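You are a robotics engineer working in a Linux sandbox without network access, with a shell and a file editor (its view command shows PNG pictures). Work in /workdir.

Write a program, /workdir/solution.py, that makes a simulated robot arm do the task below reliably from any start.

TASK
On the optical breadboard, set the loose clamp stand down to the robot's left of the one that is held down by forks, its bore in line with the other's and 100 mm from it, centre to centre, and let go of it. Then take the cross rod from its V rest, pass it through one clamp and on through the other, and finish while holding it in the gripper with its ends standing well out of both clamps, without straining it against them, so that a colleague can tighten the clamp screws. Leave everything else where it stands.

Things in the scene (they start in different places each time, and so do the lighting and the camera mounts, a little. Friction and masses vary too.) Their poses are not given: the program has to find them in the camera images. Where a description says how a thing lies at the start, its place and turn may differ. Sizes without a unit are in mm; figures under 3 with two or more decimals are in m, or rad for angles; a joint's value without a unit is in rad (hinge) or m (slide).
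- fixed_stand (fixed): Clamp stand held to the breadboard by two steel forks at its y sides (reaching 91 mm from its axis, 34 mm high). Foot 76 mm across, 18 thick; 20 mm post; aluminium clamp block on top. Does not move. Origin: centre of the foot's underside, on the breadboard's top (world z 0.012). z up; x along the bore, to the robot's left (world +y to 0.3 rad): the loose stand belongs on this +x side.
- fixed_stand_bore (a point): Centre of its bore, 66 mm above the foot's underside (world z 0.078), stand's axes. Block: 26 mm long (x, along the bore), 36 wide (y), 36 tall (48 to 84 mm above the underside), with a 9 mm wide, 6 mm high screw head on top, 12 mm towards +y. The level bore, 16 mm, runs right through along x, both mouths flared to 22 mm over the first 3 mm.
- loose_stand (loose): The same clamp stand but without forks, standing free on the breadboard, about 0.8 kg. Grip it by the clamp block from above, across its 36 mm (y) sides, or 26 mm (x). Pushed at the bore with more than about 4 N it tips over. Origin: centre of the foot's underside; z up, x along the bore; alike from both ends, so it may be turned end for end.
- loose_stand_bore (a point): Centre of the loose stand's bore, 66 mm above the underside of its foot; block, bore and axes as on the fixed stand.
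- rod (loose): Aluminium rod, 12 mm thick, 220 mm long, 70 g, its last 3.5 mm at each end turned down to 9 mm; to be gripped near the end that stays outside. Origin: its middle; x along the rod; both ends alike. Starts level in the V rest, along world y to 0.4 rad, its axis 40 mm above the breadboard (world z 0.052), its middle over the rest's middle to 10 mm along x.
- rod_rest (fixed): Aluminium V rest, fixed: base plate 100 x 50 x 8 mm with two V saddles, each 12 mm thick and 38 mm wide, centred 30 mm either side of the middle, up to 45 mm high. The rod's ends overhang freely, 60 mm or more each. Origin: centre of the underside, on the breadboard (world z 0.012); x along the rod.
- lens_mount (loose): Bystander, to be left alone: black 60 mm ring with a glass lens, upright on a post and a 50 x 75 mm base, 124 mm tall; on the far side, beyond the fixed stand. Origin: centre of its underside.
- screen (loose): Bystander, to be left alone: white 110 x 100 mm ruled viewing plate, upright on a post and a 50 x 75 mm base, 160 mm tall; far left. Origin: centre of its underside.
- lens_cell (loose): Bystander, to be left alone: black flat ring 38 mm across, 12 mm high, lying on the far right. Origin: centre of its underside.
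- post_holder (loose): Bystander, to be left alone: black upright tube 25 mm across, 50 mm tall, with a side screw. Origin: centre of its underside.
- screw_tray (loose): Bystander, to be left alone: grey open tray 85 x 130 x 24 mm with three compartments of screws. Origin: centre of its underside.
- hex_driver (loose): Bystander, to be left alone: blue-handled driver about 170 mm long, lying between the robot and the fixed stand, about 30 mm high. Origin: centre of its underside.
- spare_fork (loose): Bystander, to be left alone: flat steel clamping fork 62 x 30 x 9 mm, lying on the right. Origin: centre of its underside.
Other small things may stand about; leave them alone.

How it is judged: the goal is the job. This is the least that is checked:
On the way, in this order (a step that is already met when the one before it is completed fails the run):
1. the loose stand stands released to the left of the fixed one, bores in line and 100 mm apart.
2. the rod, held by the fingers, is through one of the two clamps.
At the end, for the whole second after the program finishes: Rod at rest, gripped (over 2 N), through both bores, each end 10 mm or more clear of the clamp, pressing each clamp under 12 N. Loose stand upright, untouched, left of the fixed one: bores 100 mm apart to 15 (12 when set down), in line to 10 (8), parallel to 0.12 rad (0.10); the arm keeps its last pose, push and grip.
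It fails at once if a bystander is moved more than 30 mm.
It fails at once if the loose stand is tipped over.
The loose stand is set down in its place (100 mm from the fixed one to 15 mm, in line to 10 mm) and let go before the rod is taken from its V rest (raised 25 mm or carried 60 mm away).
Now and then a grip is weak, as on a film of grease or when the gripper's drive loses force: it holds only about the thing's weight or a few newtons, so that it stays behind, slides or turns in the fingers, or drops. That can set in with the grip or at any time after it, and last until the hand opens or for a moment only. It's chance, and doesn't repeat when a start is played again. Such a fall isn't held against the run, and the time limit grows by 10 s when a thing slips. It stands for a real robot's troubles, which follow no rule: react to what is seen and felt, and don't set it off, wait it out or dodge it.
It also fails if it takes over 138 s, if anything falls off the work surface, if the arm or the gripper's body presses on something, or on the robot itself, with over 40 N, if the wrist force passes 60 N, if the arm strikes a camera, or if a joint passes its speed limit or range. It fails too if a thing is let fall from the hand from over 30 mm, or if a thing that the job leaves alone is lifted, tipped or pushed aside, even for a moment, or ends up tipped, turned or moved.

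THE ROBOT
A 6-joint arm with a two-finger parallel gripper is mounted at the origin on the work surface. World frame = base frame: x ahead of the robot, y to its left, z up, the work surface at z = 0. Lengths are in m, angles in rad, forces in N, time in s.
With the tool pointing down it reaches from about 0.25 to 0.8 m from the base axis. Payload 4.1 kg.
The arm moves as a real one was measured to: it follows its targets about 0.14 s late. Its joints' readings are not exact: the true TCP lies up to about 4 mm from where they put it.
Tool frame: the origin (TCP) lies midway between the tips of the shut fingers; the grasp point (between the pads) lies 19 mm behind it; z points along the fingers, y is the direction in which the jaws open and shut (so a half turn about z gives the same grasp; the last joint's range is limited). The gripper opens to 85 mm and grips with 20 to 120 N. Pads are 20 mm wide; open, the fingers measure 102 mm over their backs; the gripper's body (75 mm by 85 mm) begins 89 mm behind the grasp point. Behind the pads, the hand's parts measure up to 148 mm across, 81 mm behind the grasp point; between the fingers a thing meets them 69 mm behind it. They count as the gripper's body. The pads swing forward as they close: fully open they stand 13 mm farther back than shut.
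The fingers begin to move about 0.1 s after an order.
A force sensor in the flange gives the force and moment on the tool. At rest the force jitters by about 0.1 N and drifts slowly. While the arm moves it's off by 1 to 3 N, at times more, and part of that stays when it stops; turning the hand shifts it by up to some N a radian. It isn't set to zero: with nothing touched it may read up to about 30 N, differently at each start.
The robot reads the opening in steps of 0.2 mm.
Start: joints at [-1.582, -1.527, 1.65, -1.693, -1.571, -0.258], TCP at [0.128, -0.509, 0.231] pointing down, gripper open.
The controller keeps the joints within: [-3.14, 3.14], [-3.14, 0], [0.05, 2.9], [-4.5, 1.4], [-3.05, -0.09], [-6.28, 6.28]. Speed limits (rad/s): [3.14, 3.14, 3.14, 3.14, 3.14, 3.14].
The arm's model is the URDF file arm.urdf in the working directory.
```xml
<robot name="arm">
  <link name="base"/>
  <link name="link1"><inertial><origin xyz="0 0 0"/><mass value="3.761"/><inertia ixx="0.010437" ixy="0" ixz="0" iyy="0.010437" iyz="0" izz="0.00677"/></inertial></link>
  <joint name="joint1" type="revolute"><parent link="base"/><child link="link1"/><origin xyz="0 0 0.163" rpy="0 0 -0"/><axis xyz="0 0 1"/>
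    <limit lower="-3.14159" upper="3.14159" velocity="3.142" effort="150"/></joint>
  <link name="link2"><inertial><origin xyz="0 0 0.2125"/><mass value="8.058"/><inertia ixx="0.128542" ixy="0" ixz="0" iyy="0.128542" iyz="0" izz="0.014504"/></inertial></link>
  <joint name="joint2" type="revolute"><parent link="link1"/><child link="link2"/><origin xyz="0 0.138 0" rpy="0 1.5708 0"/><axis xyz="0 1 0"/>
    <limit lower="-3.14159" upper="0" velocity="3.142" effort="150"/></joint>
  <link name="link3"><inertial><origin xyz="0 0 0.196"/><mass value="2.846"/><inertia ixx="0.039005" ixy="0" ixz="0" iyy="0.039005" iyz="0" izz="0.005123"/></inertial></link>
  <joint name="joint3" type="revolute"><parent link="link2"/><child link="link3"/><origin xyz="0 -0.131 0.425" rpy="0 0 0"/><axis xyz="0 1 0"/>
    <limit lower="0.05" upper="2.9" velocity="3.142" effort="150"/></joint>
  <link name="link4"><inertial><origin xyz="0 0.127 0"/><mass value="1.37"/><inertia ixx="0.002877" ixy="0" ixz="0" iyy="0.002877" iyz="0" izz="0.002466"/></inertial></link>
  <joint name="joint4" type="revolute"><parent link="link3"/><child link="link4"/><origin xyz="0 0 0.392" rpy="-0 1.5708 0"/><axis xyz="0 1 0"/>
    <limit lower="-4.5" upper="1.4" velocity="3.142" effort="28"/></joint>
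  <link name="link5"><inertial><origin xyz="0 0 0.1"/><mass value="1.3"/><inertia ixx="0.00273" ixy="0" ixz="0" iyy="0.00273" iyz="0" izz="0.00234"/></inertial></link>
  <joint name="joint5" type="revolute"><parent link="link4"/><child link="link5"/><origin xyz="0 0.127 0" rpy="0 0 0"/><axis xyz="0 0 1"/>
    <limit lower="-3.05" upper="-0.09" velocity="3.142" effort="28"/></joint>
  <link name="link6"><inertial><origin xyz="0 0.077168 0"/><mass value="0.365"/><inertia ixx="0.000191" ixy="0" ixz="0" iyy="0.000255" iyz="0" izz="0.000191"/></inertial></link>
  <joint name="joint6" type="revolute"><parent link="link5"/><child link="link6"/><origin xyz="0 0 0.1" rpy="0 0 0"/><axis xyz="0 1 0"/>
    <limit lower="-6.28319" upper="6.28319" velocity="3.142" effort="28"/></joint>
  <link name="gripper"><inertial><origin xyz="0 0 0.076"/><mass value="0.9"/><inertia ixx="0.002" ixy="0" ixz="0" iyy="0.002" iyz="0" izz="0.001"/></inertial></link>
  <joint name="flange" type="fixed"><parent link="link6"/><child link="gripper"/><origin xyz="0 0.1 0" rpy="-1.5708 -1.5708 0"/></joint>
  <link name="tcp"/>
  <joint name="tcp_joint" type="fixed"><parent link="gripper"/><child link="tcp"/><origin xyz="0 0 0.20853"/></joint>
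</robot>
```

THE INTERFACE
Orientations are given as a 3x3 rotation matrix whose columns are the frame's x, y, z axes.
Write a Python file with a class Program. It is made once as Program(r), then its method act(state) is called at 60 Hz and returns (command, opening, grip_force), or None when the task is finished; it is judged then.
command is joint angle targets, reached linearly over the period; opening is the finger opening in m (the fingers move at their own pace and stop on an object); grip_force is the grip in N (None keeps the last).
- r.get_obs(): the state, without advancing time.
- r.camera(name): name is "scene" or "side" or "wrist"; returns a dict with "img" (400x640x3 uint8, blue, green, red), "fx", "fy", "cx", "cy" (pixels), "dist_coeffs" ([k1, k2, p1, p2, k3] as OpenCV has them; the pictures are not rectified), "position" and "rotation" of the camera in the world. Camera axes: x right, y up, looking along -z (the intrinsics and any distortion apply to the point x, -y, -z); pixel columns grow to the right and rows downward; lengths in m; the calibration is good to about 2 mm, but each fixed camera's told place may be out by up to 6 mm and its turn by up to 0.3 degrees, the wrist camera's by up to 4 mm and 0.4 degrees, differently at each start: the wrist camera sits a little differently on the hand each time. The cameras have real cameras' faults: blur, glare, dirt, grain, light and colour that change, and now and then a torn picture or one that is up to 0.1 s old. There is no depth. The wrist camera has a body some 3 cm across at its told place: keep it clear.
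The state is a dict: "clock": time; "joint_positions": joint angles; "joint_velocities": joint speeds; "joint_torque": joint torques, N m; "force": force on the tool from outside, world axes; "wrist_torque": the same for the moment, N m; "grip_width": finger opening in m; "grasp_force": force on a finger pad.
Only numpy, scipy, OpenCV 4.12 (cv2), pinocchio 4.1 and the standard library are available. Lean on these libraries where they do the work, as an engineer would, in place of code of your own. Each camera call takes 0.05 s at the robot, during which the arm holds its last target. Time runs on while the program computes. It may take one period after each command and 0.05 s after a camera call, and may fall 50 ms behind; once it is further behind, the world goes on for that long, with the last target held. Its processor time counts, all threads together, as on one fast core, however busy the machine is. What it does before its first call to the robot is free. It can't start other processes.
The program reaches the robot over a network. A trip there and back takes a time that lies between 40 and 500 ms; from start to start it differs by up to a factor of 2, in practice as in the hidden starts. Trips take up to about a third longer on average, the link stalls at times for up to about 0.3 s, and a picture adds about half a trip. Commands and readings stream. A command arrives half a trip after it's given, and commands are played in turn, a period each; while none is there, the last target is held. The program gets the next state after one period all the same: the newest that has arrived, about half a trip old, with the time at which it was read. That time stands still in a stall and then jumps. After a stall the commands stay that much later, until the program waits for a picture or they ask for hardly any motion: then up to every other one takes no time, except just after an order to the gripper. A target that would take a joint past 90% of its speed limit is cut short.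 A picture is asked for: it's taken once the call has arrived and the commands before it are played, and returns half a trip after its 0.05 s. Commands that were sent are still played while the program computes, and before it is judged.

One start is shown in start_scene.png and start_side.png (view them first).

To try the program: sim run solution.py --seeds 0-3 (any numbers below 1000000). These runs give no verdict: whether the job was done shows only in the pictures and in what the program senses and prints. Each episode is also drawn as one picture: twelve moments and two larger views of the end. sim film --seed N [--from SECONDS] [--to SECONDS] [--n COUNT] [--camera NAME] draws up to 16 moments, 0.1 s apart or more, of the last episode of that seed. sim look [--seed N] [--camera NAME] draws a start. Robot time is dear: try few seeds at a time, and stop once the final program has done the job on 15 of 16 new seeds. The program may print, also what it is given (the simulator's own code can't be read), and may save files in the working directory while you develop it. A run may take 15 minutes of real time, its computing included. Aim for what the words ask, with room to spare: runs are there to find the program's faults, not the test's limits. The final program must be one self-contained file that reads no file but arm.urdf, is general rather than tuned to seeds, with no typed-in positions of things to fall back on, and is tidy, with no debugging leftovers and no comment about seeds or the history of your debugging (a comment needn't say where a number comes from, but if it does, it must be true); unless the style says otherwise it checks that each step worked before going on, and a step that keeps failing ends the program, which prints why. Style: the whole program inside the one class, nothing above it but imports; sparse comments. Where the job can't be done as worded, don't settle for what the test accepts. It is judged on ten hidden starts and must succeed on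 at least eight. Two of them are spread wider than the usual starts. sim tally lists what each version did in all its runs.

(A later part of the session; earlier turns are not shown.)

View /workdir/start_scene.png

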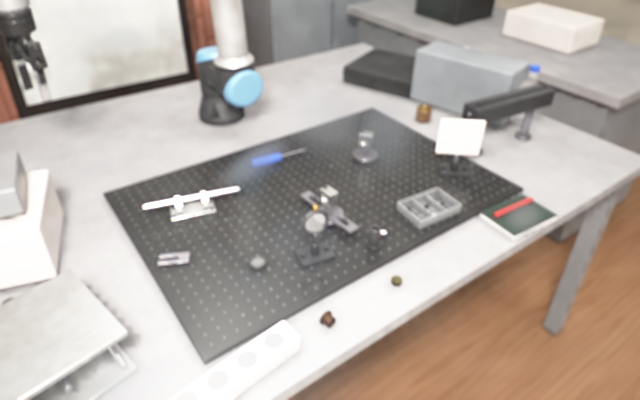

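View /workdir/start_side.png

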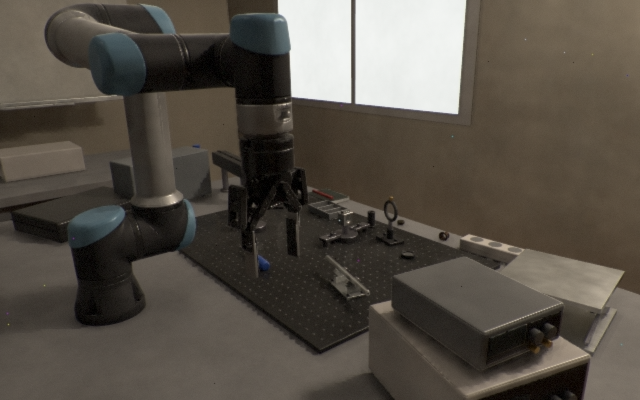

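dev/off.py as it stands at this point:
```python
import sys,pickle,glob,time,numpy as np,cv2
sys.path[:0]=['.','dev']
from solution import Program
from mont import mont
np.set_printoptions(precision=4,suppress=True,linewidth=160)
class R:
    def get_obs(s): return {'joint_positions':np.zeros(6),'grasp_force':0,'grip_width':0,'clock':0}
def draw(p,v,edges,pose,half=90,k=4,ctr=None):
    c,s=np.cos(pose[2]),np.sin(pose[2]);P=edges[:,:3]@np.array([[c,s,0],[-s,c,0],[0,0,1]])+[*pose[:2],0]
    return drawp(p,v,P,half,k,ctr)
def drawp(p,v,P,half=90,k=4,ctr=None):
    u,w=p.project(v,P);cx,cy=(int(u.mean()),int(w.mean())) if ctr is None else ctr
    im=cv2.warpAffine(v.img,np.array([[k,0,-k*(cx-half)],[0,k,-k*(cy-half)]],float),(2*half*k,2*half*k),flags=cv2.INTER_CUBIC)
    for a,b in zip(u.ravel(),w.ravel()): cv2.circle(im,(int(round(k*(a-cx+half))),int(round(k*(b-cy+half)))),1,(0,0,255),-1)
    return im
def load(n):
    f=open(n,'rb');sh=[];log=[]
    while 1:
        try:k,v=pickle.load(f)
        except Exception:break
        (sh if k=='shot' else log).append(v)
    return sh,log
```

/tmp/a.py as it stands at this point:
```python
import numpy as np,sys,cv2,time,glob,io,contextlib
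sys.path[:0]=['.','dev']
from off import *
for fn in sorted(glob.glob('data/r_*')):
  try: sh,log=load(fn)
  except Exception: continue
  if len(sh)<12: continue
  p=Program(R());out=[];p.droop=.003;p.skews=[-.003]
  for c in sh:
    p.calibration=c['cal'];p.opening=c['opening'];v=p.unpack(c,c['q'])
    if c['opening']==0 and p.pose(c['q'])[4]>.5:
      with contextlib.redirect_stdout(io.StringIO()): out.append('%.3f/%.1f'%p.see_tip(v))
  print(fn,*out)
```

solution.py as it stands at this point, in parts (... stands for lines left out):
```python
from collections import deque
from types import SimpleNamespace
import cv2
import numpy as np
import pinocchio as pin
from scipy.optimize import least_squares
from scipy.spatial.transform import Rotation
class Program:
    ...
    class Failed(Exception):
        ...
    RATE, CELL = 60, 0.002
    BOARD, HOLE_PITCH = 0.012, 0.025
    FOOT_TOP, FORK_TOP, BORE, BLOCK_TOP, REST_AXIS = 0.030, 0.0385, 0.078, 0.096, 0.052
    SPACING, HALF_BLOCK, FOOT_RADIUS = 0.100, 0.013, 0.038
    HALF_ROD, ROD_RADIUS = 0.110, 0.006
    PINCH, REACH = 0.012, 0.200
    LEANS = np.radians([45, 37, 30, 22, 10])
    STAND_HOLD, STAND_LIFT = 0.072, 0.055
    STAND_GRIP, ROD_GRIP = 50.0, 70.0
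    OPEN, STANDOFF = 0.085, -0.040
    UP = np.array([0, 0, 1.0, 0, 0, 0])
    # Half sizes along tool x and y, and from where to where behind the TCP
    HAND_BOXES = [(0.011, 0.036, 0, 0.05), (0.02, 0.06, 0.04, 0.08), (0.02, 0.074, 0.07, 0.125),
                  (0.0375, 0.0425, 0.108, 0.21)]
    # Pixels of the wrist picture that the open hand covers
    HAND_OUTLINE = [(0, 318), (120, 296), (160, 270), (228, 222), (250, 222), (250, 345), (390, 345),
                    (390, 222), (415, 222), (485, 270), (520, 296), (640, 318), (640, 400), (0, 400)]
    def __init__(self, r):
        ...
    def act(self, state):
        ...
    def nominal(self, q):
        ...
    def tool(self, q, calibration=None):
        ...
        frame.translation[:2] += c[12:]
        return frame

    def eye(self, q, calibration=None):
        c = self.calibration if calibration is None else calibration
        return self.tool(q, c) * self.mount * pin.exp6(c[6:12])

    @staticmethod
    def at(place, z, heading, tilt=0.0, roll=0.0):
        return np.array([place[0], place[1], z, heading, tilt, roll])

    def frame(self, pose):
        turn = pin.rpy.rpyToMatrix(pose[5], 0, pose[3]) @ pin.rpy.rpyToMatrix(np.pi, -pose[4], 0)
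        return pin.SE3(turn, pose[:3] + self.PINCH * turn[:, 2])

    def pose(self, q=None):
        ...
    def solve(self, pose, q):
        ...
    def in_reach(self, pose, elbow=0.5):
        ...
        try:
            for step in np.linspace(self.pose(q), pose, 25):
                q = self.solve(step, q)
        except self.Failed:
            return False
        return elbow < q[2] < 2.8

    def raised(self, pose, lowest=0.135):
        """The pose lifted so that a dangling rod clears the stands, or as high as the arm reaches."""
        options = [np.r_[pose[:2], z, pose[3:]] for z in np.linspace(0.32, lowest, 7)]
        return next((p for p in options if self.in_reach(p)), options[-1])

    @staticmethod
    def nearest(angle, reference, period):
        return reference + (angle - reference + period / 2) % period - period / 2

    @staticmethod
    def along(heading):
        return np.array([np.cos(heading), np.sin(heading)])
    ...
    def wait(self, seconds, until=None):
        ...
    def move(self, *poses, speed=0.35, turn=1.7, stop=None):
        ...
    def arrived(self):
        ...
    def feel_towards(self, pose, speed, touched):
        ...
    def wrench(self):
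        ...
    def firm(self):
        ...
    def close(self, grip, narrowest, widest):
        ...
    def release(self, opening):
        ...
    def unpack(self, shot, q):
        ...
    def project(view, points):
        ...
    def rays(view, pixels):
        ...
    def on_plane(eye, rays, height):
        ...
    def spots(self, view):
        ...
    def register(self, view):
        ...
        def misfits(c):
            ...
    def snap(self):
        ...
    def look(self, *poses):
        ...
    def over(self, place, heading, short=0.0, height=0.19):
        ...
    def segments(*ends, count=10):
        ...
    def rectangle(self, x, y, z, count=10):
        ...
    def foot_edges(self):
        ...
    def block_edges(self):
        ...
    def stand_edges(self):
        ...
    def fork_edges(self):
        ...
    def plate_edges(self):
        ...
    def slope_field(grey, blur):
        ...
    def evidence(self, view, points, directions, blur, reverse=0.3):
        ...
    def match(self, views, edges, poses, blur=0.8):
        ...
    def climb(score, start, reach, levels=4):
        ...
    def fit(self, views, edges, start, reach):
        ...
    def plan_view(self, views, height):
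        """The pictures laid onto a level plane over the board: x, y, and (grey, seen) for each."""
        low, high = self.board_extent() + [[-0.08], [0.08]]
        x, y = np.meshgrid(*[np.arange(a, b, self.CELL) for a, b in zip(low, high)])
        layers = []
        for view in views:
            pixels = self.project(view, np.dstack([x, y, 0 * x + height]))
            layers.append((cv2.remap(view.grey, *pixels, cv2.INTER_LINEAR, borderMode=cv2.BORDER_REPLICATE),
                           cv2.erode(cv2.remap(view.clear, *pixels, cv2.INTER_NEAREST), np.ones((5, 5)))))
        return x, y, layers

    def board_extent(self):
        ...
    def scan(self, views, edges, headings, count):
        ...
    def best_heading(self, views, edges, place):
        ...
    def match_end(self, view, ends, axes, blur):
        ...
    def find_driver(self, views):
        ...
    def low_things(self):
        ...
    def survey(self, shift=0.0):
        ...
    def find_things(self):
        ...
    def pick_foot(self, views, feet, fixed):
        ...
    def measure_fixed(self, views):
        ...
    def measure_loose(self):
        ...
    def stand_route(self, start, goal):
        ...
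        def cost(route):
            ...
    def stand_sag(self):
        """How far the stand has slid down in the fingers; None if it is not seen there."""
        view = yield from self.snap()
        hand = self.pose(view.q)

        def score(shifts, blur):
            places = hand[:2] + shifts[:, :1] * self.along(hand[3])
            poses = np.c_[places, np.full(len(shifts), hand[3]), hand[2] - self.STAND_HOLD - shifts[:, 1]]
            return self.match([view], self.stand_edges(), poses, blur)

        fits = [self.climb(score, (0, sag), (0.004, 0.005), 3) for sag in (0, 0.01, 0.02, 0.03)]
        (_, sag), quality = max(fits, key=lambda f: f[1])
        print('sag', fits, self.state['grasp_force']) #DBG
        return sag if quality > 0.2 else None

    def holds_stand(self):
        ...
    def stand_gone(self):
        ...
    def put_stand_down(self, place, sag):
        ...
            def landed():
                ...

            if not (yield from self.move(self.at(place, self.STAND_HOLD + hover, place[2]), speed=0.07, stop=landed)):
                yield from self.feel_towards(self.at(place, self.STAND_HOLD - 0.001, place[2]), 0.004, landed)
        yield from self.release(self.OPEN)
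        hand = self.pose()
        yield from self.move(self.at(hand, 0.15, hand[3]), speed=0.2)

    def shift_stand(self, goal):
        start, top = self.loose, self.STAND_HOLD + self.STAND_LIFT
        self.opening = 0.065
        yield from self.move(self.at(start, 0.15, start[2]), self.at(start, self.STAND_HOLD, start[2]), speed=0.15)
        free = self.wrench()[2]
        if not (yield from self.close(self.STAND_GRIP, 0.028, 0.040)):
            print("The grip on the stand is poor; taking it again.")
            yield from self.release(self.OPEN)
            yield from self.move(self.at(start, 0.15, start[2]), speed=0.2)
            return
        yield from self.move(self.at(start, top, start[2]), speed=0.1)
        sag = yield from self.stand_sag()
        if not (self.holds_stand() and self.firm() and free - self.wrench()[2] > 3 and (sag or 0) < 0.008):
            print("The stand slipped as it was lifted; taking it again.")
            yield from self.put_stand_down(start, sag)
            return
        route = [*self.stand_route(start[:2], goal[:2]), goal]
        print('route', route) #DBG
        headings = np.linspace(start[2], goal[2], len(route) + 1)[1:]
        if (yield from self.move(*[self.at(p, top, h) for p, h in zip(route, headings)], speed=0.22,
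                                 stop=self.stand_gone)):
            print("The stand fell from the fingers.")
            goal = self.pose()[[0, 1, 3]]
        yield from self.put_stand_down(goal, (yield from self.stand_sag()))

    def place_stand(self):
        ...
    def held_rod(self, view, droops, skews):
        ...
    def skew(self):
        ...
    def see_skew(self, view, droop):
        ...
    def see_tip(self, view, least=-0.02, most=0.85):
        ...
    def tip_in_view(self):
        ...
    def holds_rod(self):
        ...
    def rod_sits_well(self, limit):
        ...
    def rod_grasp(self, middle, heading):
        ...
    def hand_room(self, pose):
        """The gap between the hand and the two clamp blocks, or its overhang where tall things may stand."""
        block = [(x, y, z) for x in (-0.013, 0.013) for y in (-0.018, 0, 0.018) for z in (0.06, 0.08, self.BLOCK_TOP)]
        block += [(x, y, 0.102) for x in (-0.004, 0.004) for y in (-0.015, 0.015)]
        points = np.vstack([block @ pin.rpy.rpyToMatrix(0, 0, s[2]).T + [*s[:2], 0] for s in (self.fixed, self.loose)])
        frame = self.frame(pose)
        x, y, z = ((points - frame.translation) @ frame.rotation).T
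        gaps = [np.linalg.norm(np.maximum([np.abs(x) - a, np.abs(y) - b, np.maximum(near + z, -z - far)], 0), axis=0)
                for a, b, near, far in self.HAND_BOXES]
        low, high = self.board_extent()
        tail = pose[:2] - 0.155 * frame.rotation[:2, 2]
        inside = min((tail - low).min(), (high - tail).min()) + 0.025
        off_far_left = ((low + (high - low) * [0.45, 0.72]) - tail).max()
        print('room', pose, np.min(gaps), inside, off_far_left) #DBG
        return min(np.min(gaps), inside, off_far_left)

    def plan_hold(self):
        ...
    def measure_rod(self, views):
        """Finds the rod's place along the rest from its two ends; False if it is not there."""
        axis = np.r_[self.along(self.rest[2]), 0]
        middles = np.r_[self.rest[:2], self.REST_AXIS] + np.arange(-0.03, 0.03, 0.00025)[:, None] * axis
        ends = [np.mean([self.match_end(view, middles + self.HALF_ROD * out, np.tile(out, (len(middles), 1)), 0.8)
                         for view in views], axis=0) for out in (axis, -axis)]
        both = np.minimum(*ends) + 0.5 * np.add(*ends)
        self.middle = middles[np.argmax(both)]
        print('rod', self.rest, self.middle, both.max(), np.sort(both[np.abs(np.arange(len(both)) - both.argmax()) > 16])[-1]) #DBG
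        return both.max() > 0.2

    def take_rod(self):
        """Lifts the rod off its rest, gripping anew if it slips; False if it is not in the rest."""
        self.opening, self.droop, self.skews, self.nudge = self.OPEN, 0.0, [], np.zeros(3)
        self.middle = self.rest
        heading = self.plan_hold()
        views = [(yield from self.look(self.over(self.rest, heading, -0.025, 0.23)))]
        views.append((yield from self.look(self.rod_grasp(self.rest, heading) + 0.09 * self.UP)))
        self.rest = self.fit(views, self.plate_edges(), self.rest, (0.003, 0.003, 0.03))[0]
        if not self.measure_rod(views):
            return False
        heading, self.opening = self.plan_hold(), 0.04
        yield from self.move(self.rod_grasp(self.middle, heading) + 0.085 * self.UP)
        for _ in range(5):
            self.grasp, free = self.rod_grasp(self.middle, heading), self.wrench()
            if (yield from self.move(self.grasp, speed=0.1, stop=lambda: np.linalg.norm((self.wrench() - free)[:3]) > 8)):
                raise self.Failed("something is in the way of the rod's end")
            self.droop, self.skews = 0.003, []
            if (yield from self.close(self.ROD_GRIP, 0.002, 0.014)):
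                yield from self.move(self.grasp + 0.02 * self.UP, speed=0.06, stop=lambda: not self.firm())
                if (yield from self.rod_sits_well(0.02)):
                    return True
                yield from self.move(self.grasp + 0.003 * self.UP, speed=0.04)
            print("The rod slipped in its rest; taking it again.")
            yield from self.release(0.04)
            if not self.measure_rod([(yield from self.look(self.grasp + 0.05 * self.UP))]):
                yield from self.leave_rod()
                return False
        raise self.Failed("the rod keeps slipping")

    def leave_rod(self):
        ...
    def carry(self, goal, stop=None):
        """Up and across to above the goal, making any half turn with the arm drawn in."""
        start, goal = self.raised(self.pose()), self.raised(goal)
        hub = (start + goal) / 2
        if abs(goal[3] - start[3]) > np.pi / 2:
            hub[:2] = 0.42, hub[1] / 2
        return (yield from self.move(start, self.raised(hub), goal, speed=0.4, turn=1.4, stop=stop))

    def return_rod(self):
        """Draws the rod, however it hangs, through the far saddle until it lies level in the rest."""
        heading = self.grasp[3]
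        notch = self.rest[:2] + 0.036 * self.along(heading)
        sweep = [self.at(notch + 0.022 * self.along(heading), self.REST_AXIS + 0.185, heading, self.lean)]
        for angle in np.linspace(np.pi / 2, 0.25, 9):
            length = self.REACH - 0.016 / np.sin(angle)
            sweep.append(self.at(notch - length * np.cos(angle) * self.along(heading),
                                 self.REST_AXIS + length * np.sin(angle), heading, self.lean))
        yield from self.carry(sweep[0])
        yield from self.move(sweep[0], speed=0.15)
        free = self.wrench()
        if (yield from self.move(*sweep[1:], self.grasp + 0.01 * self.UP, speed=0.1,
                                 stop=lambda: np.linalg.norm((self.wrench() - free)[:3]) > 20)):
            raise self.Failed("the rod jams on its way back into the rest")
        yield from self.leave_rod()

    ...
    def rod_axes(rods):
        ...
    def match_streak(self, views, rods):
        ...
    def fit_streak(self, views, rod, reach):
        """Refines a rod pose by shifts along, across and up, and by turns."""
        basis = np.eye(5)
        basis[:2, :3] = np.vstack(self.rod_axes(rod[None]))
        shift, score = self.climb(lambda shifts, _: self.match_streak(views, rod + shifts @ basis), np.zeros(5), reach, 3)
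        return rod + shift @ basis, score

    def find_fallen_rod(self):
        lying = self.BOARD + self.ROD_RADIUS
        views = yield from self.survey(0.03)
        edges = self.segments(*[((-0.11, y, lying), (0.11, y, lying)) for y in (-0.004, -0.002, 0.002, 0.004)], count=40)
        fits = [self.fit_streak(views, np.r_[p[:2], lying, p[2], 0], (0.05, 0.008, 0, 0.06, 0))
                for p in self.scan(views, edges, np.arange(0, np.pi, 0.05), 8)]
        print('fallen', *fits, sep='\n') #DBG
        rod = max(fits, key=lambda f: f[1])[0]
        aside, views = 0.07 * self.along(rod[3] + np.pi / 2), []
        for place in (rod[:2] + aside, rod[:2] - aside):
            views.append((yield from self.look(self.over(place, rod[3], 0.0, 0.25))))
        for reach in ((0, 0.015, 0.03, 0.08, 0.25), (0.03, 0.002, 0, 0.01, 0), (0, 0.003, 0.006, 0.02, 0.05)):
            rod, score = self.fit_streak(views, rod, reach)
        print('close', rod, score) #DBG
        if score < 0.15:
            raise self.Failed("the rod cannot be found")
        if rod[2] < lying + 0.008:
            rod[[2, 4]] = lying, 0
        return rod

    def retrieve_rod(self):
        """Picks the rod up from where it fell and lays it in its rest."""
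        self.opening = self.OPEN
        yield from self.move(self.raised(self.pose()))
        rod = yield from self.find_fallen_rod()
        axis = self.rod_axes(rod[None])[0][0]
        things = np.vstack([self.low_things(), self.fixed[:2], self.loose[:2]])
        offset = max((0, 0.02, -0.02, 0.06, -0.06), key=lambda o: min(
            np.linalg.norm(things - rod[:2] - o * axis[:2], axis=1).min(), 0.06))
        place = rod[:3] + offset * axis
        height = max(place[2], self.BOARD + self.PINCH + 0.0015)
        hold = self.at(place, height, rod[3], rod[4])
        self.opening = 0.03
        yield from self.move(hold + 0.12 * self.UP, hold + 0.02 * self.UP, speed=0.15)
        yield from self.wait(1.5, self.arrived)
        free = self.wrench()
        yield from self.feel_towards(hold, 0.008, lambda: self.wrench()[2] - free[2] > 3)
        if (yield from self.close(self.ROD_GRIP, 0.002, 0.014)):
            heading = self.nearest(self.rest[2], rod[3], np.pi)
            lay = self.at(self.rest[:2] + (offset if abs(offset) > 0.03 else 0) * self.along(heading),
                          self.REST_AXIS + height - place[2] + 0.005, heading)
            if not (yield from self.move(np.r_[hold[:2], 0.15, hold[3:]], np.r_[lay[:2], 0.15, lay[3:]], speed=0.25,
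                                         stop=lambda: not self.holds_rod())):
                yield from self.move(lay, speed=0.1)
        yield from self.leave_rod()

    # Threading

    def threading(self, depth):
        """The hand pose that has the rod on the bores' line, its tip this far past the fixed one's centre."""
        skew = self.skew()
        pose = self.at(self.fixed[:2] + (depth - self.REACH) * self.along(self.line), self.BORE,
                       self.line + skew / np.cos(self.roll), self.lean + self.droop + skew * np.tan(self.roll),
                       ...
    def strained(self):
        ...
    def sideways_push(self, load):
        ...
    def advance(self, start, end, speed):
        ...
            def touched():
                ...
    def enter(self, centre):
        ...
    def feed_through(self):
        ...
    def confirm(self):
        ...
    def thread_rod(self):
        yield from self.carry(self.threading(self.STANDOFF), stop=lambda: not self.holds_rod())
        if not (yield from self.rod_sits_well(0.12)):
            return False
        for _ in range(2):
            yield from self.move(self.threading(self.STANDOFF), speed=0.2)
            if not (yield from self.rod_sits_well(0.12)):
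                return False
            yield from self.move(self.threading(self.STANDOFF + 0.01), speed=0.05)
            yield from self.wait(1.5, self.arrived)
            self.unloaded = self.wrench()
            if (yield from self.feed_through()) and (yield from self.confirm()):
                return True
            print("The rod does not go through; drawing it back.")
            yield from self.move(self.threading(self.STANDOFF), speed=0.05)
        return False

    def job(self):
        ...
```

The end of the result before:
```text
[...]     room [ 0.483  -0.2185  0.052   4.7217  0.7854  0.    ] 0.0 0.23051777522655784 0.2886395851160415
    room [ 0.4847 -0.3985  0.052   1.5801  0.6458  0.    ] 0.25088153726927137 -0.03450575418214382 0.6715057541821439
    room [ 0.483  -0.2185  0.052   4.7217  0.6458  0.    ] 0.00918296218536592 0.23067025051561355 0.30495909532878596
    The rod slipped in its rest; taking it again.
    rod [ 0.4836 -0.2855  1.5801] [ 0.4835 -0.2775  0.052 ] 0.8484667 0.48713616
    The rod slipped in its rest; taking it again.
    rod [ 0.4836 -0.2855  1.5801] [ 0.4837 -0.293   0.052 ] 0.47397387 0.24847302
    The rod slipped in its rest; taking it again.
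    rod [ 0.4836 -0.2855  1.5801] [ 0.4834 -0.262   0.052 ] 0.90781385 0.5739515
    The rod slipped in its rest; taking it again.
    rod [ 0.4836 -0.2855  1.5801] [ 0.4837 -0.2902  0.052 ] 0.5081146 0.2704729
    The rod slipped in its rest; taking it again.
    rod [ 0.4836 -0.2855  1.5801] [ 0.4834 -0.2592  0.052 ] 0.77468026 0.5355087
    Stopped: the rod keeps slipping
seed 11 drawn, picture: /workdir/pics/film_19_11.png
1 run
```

```bash
cd /workdir; python3 - <<'E'
import sys;sys.path[:0]=['.','dev']
from off import *
sh,log=load('data/r_217176690811.pkl');p=Program(R())
for q,st,o,g in log[::6]:
  if 31.5<st['clock']<35: print('%.2f'%st['clock'],o,p.pose(st['joint_positions'])[:3],st['force'].round(1),st['grip_width'],round(st['grasp_force'],1))
sh,log=load('data/r_217439135919.pkl');print([(i,round(c['clock'])) for i,c in enumerate(sh)])
S=[c for c in sh if 66<c['clock']<105];cv2.imwrite('/tmp/z.png',mont([c['img'] for c in S],3))
E
sim film --seed 11 --from 71.5 --to 75.5 --n 16
```

View /tmp/z.png

```text
31.51 0.0 [0.5528 0.196  0.0904] [-16.3  -1.8 -12.1] 0.065044 0.0
31.61 0.0 [0.5526 0.196  0.0784] [-14.3   0.4 -13.3] 0.065044 0.0
31.68 0.0 [0.5525 0.196  0.0736] [-15.   -0.2 -13.1] 0.065044 0.0
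31.76 0.0 [0.5525 0.196  0.071 ] [-16.   -0.6 -12.4] 0.065044 0.0
31.90 0.0 [0.5526 0.196  0.0699] [-15.4  -1.4 -12.2] 0.0644 0.0
31.99 0.0 [0.5526 0.196  0.0698] [-15.4  -1.5 -12.6] 0.05152 0.0
32.12 0.0 [0.5527 0.1961 0.07  ] [-13.9  -0.8 -11.9] 0.033971 52.9
32.16 0.0 [0.5529 0.1961 0.0701] [-15.4  -1.   -7.7] 0.033971 53.5
32.27 0.0 [0.5529 0.1961 0.0701] [-15.1  -0.7  -8.5] 0.033971 53.5
32.39 0.0 [0.5528 0.1961 0.07  ] [-14.8  -0.7 -11.3] 0.035098000000000004 22.5
32.48 0.0 [0.5528 0.1961 0.07  ] [-14.9  -0.8 -11.4] 0.035098000000000004 22.3
32.62 0.0 [0.5528 0.1961 0.07  ] [-15.   -0.9 -11.3] 0.035259000000000006 21.2
32.67 0.0 [0.5528 0.1961 0.0699] [-14.9  -0.9 -11.4] 0.035259000000000006 21.2
32.81 0.0 [0.5528 0.1961 0.0699] [-14.9  -1.  -11.2] 0.035259000000000006 21.2
32.89 0.0 [0.5528 0.1961 0.07  ] [-14.5  -0.9 -12. ] 0.035259000000000006 21.2
33.01 0.0 [0.5526 0.196  0.0709] [-13.5  -1.5 -14.8] 0.035259000000000006 20.4
33.11 0.0 [0.5525 0.1959 0.0758] [-14.5  -2.3 -14.9] 0.035259000000000006 18.0
33.20 0.0 [0.5526 0.196  0.0835] [-13.1  -2.8 -14.8] 0.035098000000000004 14.9
33.32 0.0 [0.5527 0.196  0.0947] [-15.3  -0.7 -13.1] 0.034454000000000005 20.8
33.41 0.0 [0.5527 0.196  0.1038] [-14.8  -1.7 -14. ] 0.033649000000000005 21.0
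33.48 0.0 [0.5532 0.1959 0.1114] [-13.2  -3.6 -12.6] 0.018354000000000002 1.6
34.32 0.0 [0.5528 0.196  0.1248] [-15.6  -1.3 -12.1] 0.0 0.0
34.42 0.0 [0.5528 0.196  0.1248] [-15.5  -1.3 -12.2] 0.0 0.0
34.50 0.085 [0.5528 0.196  0.1248] [-15.5  -1.3 -12.1] 0.0 0.0
34.63 0.085 [0.5528 0.196  0.1248] [-15.7  -1.2 -12. ] 0.0 0.0
34.73 0.085 [0.5528 0.196  0.1248] [-15.6  -1.2 -12.2] 0.0 0.0
34.82 0.085 [0.5528 0.1961 0.1248] [-15.3  -1.3 -12.2] 0.0 0.0
34.92 0.085 [0.5528 0.196  0.1248] [-15.6  -1.3 -11.9] 0.0 0.0
34.97 0.085 [0.5528 0.196  0.1248] [-15.3  -1.2 -12.2] 0.0 0.0
[(0, 3), (1, 5), (2, 8), (3, 12), (4, 15), (5, 17), (6, 21), (7, 29), (8, 31), (9, 36), (10, 38), (11, 42), (12, 43), (13, 48), (14, 51), (15, 59), (16, 60), (17, 64), (18, 66), (19, 71), (20, 75), (21, 79), (22, 81), (23, 84), (24, 88), (25, 91), (26, 104), (27, 106), (28, 113), (29, 119), (30, 125), (31, 131), (32, 137)]
picture: /workdir/pics/part_1_11.png
```

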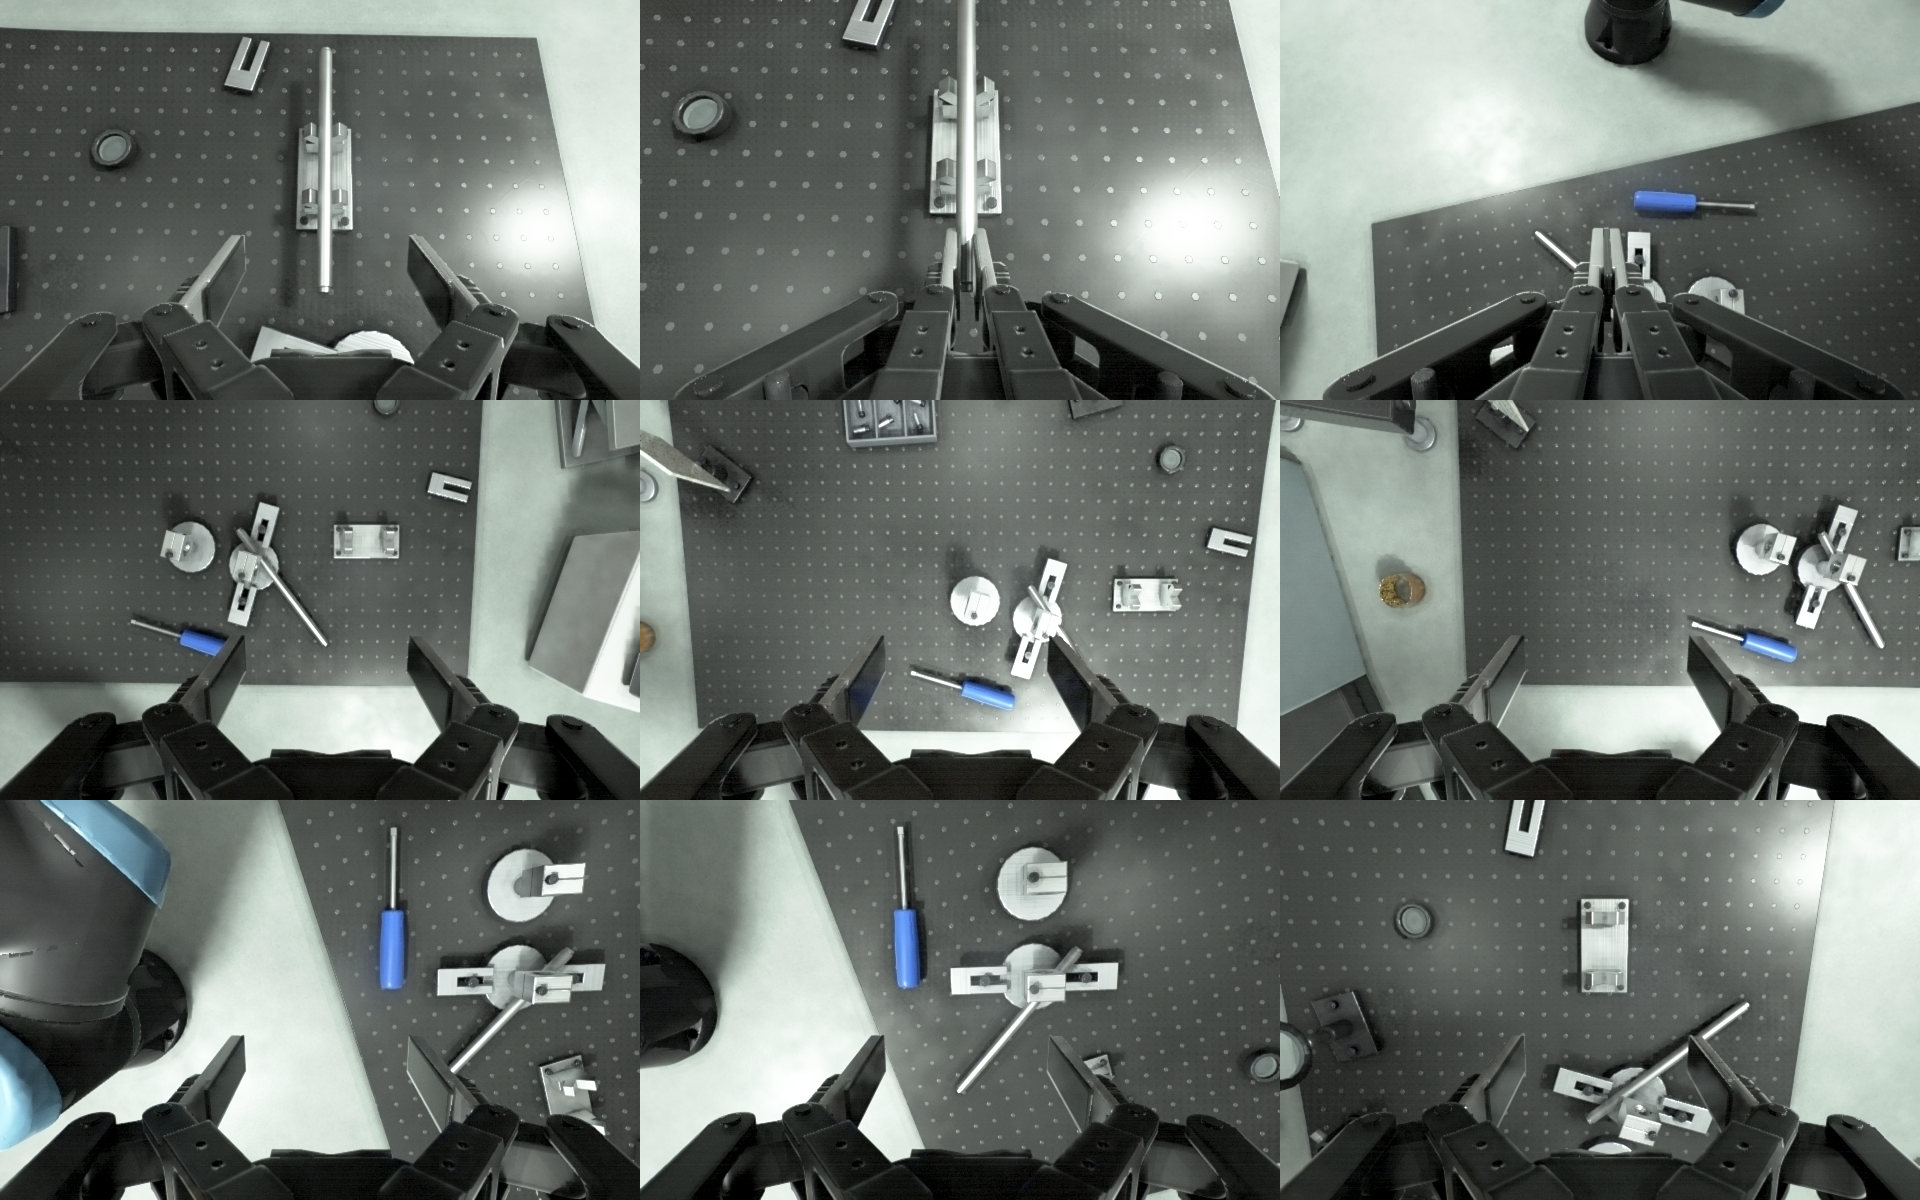

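```bash
cd /workdir; python3 - <<'E'
s=open('solution.py').read()
def rep(a,b):
    global s
    assert a in s,a
    s=s.replace(a,b)
def between(a,b,new):
    global s
    i=s.index(a);j=s.index(b,i) if b else len(s)
    s=s[:i]+new+s[j:]
between("    def raised","    @staticmethod\n    def nearest",'''    def raised(self, pose, height):
        """The pose at this height, or as near below it as the arm reaches."""
        options = [np.r_[pose[:2], z, pose[3:]] for z in np.linspace(height, 0.135, 7)]
        return next((p for p in options if self.in_reach(p)), options[-1])

''')
rep("    OPEN, STANDOFF","    CARRY_HEIGHT, DANGLE_HEIGHT = 0.15, 0.32\n    OPEN, STANDOFF")
between("    def carry","    def return_rod",'''    def carry(self, goal, height, stop=None):
        """Up and across to above the goal, turning with the arm drawn in and passing this side of the stands."""
        route = [self.pose()]
        if abs(goal[3] - route[0][3]) > np.pi / 2:
            route.append((route[0] + goal) / 2)
            route[1][:2] = 0.42, np.clip((route[0] if route[0][1] > goal[1] else goal)[1], -0.25, 0.25)
        if route[-1][1] > self.fixed[1] > goal[1]:
            lane = np.clip(min(self.fixed[0], self.loose[0]) - 0.09, 0.32, max(route[-1][0], goal[0]))
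            route += [np.r_[lane, y, 0, np.pi / 2, self.lean, 0]
                      for y in (min(route[-1][1], self.loose[1]), self.fixed[1] - 0.17)]
        return (yield from self.move(*[self.raised(p, height) for p in (*route, goal)], speed=0.35, turn=1.4, stop=stop))

''')
rep("self.carry(sweep[0])","self.carry(sweep[0], self.DANGLE_HEIGHT)")
rep("self.carry(self.threading(self.STANDOFF), stop","self.carry(self.threading(self.STANDOFF), self.CARRY_HEIGHT, stop")
rep("self.move(self.raised(self.pose()))","self.move(self.raised(self.pose(), 0.25))")
# stand
between("    def shift_stand","        route = [*self",'''    def grip_stand(self, hold):
        """Grips the stand and feels whether it comes up with the hand."""
        for _ in range(3):
            yield from self.wait(1.5, self.arrived)
            free = self.wrench()[2]
            if (yield from self.close(self.STAND_GRIP, 0.028, 0.040)):
                yield from self.move(hold + 0.006 * self.UP, speed=0.04)
                yield from self.wait(1.5, self.arrived)
                if self.firm() and free - self.wrench()[2] > 4:
                    return True
            print("The grip on the stand is poor; taking it again.")
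            yield from self.release(0.065)
            yield from self.move(hold, speed=0.05)
        return False

    def shift_stand(self, goal):
        start, top = self.loose, self.STAND_HOLD + self.STAND_LIFT
        above, hold = self.at(start, 0.15, start[2]), self.at(start, self.STAND_HOLD, start[2])
        self.opening = 0.065
        yield from self.move(above, hold, speed=0.15)
        if not (yield from self.grip_stand(hold)):
            self.opening = self.OPEN
            yield from self.move(above, speed=0.2)
            return
        yield from self.move(self.at(start, top, start[2]), speed=0.1)
        sag = yield from self.stand_sag()
        if not (self.holds_stand() and self.firm() and (sag or 0) < 0.013):
            print("The stand slipped as it was lifted; taking it again.")
            yield from self.put_stand_down(start, sag)
            return
''')
# rod presence
rep('''        ends = [np.mean([self.match_end(view, middles + self.HALF_ROD * out, np.tile(out, (len(middles), 1)), 0.8)
                         for view in views], axis=0) for out in (axis, -axis)]
''','''
        def rims(places, out):
            return np.mean([self.match_end(v, places, np.tile(out, (len(places), 1)), 0.8) for v in views], axis=0)

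        ends = [rims(middles + self.HALF_ROD * out, out) for out in (axis, -axis)]
''')
rep('''        print('rod', self.rest, self.middle, both.max(),''','''        overhang = np.linspace(0.06, 0.10, 20)[:, None]
        stripes = -np.mean([rims(self.middle + overhang * out, out) for out in (axis, -axis)])
        print('rod', self.rest, self.middle, stripes, both.max(),''')
rep("return both.max() > 0.2","return both.max() > 0.2 and stripes > 0.1")
between("            self.droop, self.skews = 0.003","            print(\"The rod slipped in its rest",'''            if (yield from self.close(self.ROD_GRIP, 0.002, 0.014)) and (yield from self.lift_rod()):
                return True
''')
rep('''    def take_rod(self):''','''    def lift_rod(self):
        """Raises the rod a little; if it has slipped, lowers it again and returns False."""
        self.droop, self.skews = 0.003, []
        slack = yield from self.move(self.grasp + 0.02 * self.UP, speed=0.06, stop=lambda: not self.firm())
        yield from self.wait(1.5, lambda: self.arrived() or not self.firm())
        sound = not slack and self.firm() and (yield from self.rod_sits_well(0.02))
        if sound and self.tip_in_view():
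            return True
        # Where the tip is out of sight, a drooping rod is felt against the far saddle
        free = self.wrench()
        yield from self.move(self.grasp + 0.003 * self.UP, speed=0.04)
        yield from self.wait(1.5, self.arrived)
        return sound and np.linalg.norm((self.wrench() - free)[3:]) < 0.15

    def take_rod(self):''')
# scan mask
rep('''        low, high = self.board_extent() + [[-0.08], [0.08]]
''','''        low, high = self.board_extent() + [[-0.007], [0.007]]
''')
between("    def find_fallen_rod","    # Threading",'''    def blank_driver(self, view):
        """Keeps the driver's shaft from being taken for the rod."""
        if len(self.driver):
            pixels = np.hstack(self.project(view, np.c_[self.driver, np.full(len(self.driver), 0.025)][:, None]))
            width = int(view.matrix[0, 0] * 0.026 / view.eye.translation[2])
            cv2.polylines(view.clear, [pixels.astype(np.int32)], False, 0, width)
        return view

    def find_fallen_rod(self):
        lying = self.BOARD + self.ROD_RADIUS
        views = yield from self.survey(0.03)
        self.find_driver(views)
        views = [self.blank_driver(view) for view in views]
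        edges = self.segments(*[((-0.11, y, lying), (0.11, y, lying)) for y in (-0.004, -0.002, 0.002, 0.004)], count=40)
        fits = [self.fit_streak(views, np.r_[p[:2], lying, p[2], 0], (0.06, 0.008, 0, 0.06, 0))
                for p in self.scan(views, edges, np.arange(0, np.pi, 0.05), 8)]
        print('fallen', *fits, sep='\\n') #DBG
        rod, score = max(fits, key=lambda f: f[1])
        if score > 0.08:
            aside, views = 0.07 * self.along(rod[3] + np.pi / 2), []
            for place in (rod[:2] + aside, rod[:2] - aside):
                views.append(self.blank_driver((yield from self.look(self.over(place, rod[3], 0.0, 0.25)))))
            for reach in ((0, 0.015, 0.03, 0.08, 0.25), (0.04, 0.002, 0, 0.01, 0), (0, 0.003, 0.006, 0.02, 0.05)):
                rod, score = self.fit_streak(views, rod, reach)
        print('close', rod, score) #DBG
        if score < 0.25:
            raise self.Failed("the rod cannot be found")
        if rod[2] < lying + 0.006 and abs(rod[4]) < 0.06:
            rod[[2, 4]] = lying, 0
        return rod

    def retrieve_rod(self):
        """Picks the rod up from where it fell and lays it in its rest."""
        self.opening = self.OPEN
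        yield from self.move(self.raised(self.pose(), 0.25))
        rod = yield from self.find_fallen_rod()
        axis = self.rod_axes(rod[None])[0][0]
        things = np.vstack([self.low_things(), self.fixed[:2], self.loose[:2]])

        def room(offset):
            return min(np.linalg.norm(things - rod[:2] - offset * axis[:2], axis=1).min(), 0.06)

        offset = max((0, 0.02, -0.02, 0.06, -0.06, 0.08, -0.08), key=room)
        place = rod[:3] + offset * axis
        hold = self.at(place, max(place[2], self.BOARD + self.PINCH + 0.0015), rod[3], rod[4])
        self.opening = 0.03
        yield from self.move(hold + 0.12 * self.UP, hold + 0.02 * self.UP, speed=0.15)
        yield from self.wait(1.5, self.arrived)
        free = self.wrench()
        yield from self.feel_towards(hold, 0.008, lambda: self.wrench()[2] - free[2] > 3)
        if (yield from self.close(self.ROD_GRIP, 0.002, 0.014)):
            outside = offset if abs(offset) > 0.03 else 0
            drawn = hold + np.r_[outside * axis[:2], 0.025, 0, 0, 0]
            heading = self.nearest(self.rest[2], rod[3], np.pi)
            lay = self.at(self.rest[:2] + outside * self.along(heading), self.REST_AXIS + hold[2] - place[2] + 0.005,
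                          heading)
            yield from self.move(drawn, speed=0.06)
            if not (yield from self.move(self.raised(drawn, self.CARRY_HEIGHT), self.raised(lay, self.CARRY_HEIGHT),
                                         speed=0.25, stop=lambda: not self.holds_rod())):
                yield from self.move(lay, speed=0.1)
        yield from self.leave_rod()

''')
rep('''        print('room', pose, np.min(gaps), inside, off_far_left) #DBG\n''','')
rep("        print('sag', fits, self.state['grasp_force']) #DBG","        print('sag', sag, quality, self.state['grasp_force']) #DBG")
open('solution.py','w').write(s)
E
cat > /tmp/a.py <<'E'
import sys;sys.path[:0]=['.','dev']
from off import *
sh,log=load('data/r_217439135919.pkl');p=Program(R());V=[]
for i,c in enumerate(sh):
    p.opening=c['opening'];v=p.unpack(c,c['q']);V.append(v)
    if c['opening']>0:p.register(v)
p.rest=np.array([0.4837,-0.2854,1.5803])
for ix in([17,18],[26,27],[28],[29],[30]):print(p.measure_rod([V[i] for i in ix]))
def sv(sh):
    return V[21:24]
    yield
it=iter([V[24],V[25]])
def lk(*a):
    return next(it)
    yield
p.survey=sv;p.look=lk
try: next(p.find_fallen_rod())
except StopIteration as e: rod=e.value;ax=p.rod_axes(rod[None])[0][0];cv2.imwrite('/tmp/z.png',mont([drawp(p,V[i],rod[:3]+np.linspace(-.11,.11,23)[:,None]*ax,110,3) for i in(21,24,25)]))
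E
python3 /tmp/a.py
```

View /tmp/z.png

```text
rod [ 0.4837 -0.2854  1.5803] [ 0.4837 -0.2899  0.052 ] 0.67469233 1.8645686 -0.13266358
True
rod [ 0.4837 -0.2854  1.5803] [ 0.4839 -0.3086  0.052 ] -0.07029039 0.24911702 0.24677965
False
rod [ 0.4837 -0.2854  1.5803] [ 0.4836 -0.2777  0.052 ] 0.014645743 0.7895718 0.4936839
False
rod [ 0.4837 -0.2854  1.5803] [ 0.4838 -0.2929  0.052 ] -0.075998165 0.4678959 0.23485789
False
rod [ 0.4837 -0.2854  1.5803] [ 0.4835 -0.2622  0.052 ] 0.027026262 0.88413465 0.5815722
False
fallen
(array([ 0.3675, -0.1937,  0.018 ,  0.6753,  0.    ]), np.float32(0.06278112))
(array([ 0.2987, -0.2405,  0.018 ,  0.5947,  0.    ]), np.float32(0.07245595))
(array([0.7075, 0.1549, 0.018 , 1.665 , 0.    ]), np.float32(0.051832736))
(array([ 0.4607, -0.2606,  0.018 ,  1.684 ,  0.    ]), np.float32(-0.029235909))
(array([0.7159, 0.0606, 0.018 , 1.6384, 0.    ]), np.float32(0.05423509))
(array([ 0.4058, -0.1627,  0.018 ,  0.6736,  0.    ]), np.float32(0.0073875934))
(array([ 0.4571, -0.3743,  0.018 ,  1.4694,  0.    ]), np.float32(-0.061234668))
(array([ 0.3268, -0.0588,  0.018 ,  3.1703,  0.    ]), np.float32(-0.057539303))
close [ 0.2987 -0.2405  0.018   0.5947  0.    ] 0.07245595
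Traceback (most recent call last):
  File "/tmp/a.py", line 17, in <module>
    try: next(p.find_fallen_rod())
         ~~~~^^^^^^^^^^^^^^^^^^^^^
  File "/workdir/solution.py", line 843, in find_fallen_rod
    raise self.Failed("the rod cannot be found")
solution.Program.Failed: the rod cannot be found
```

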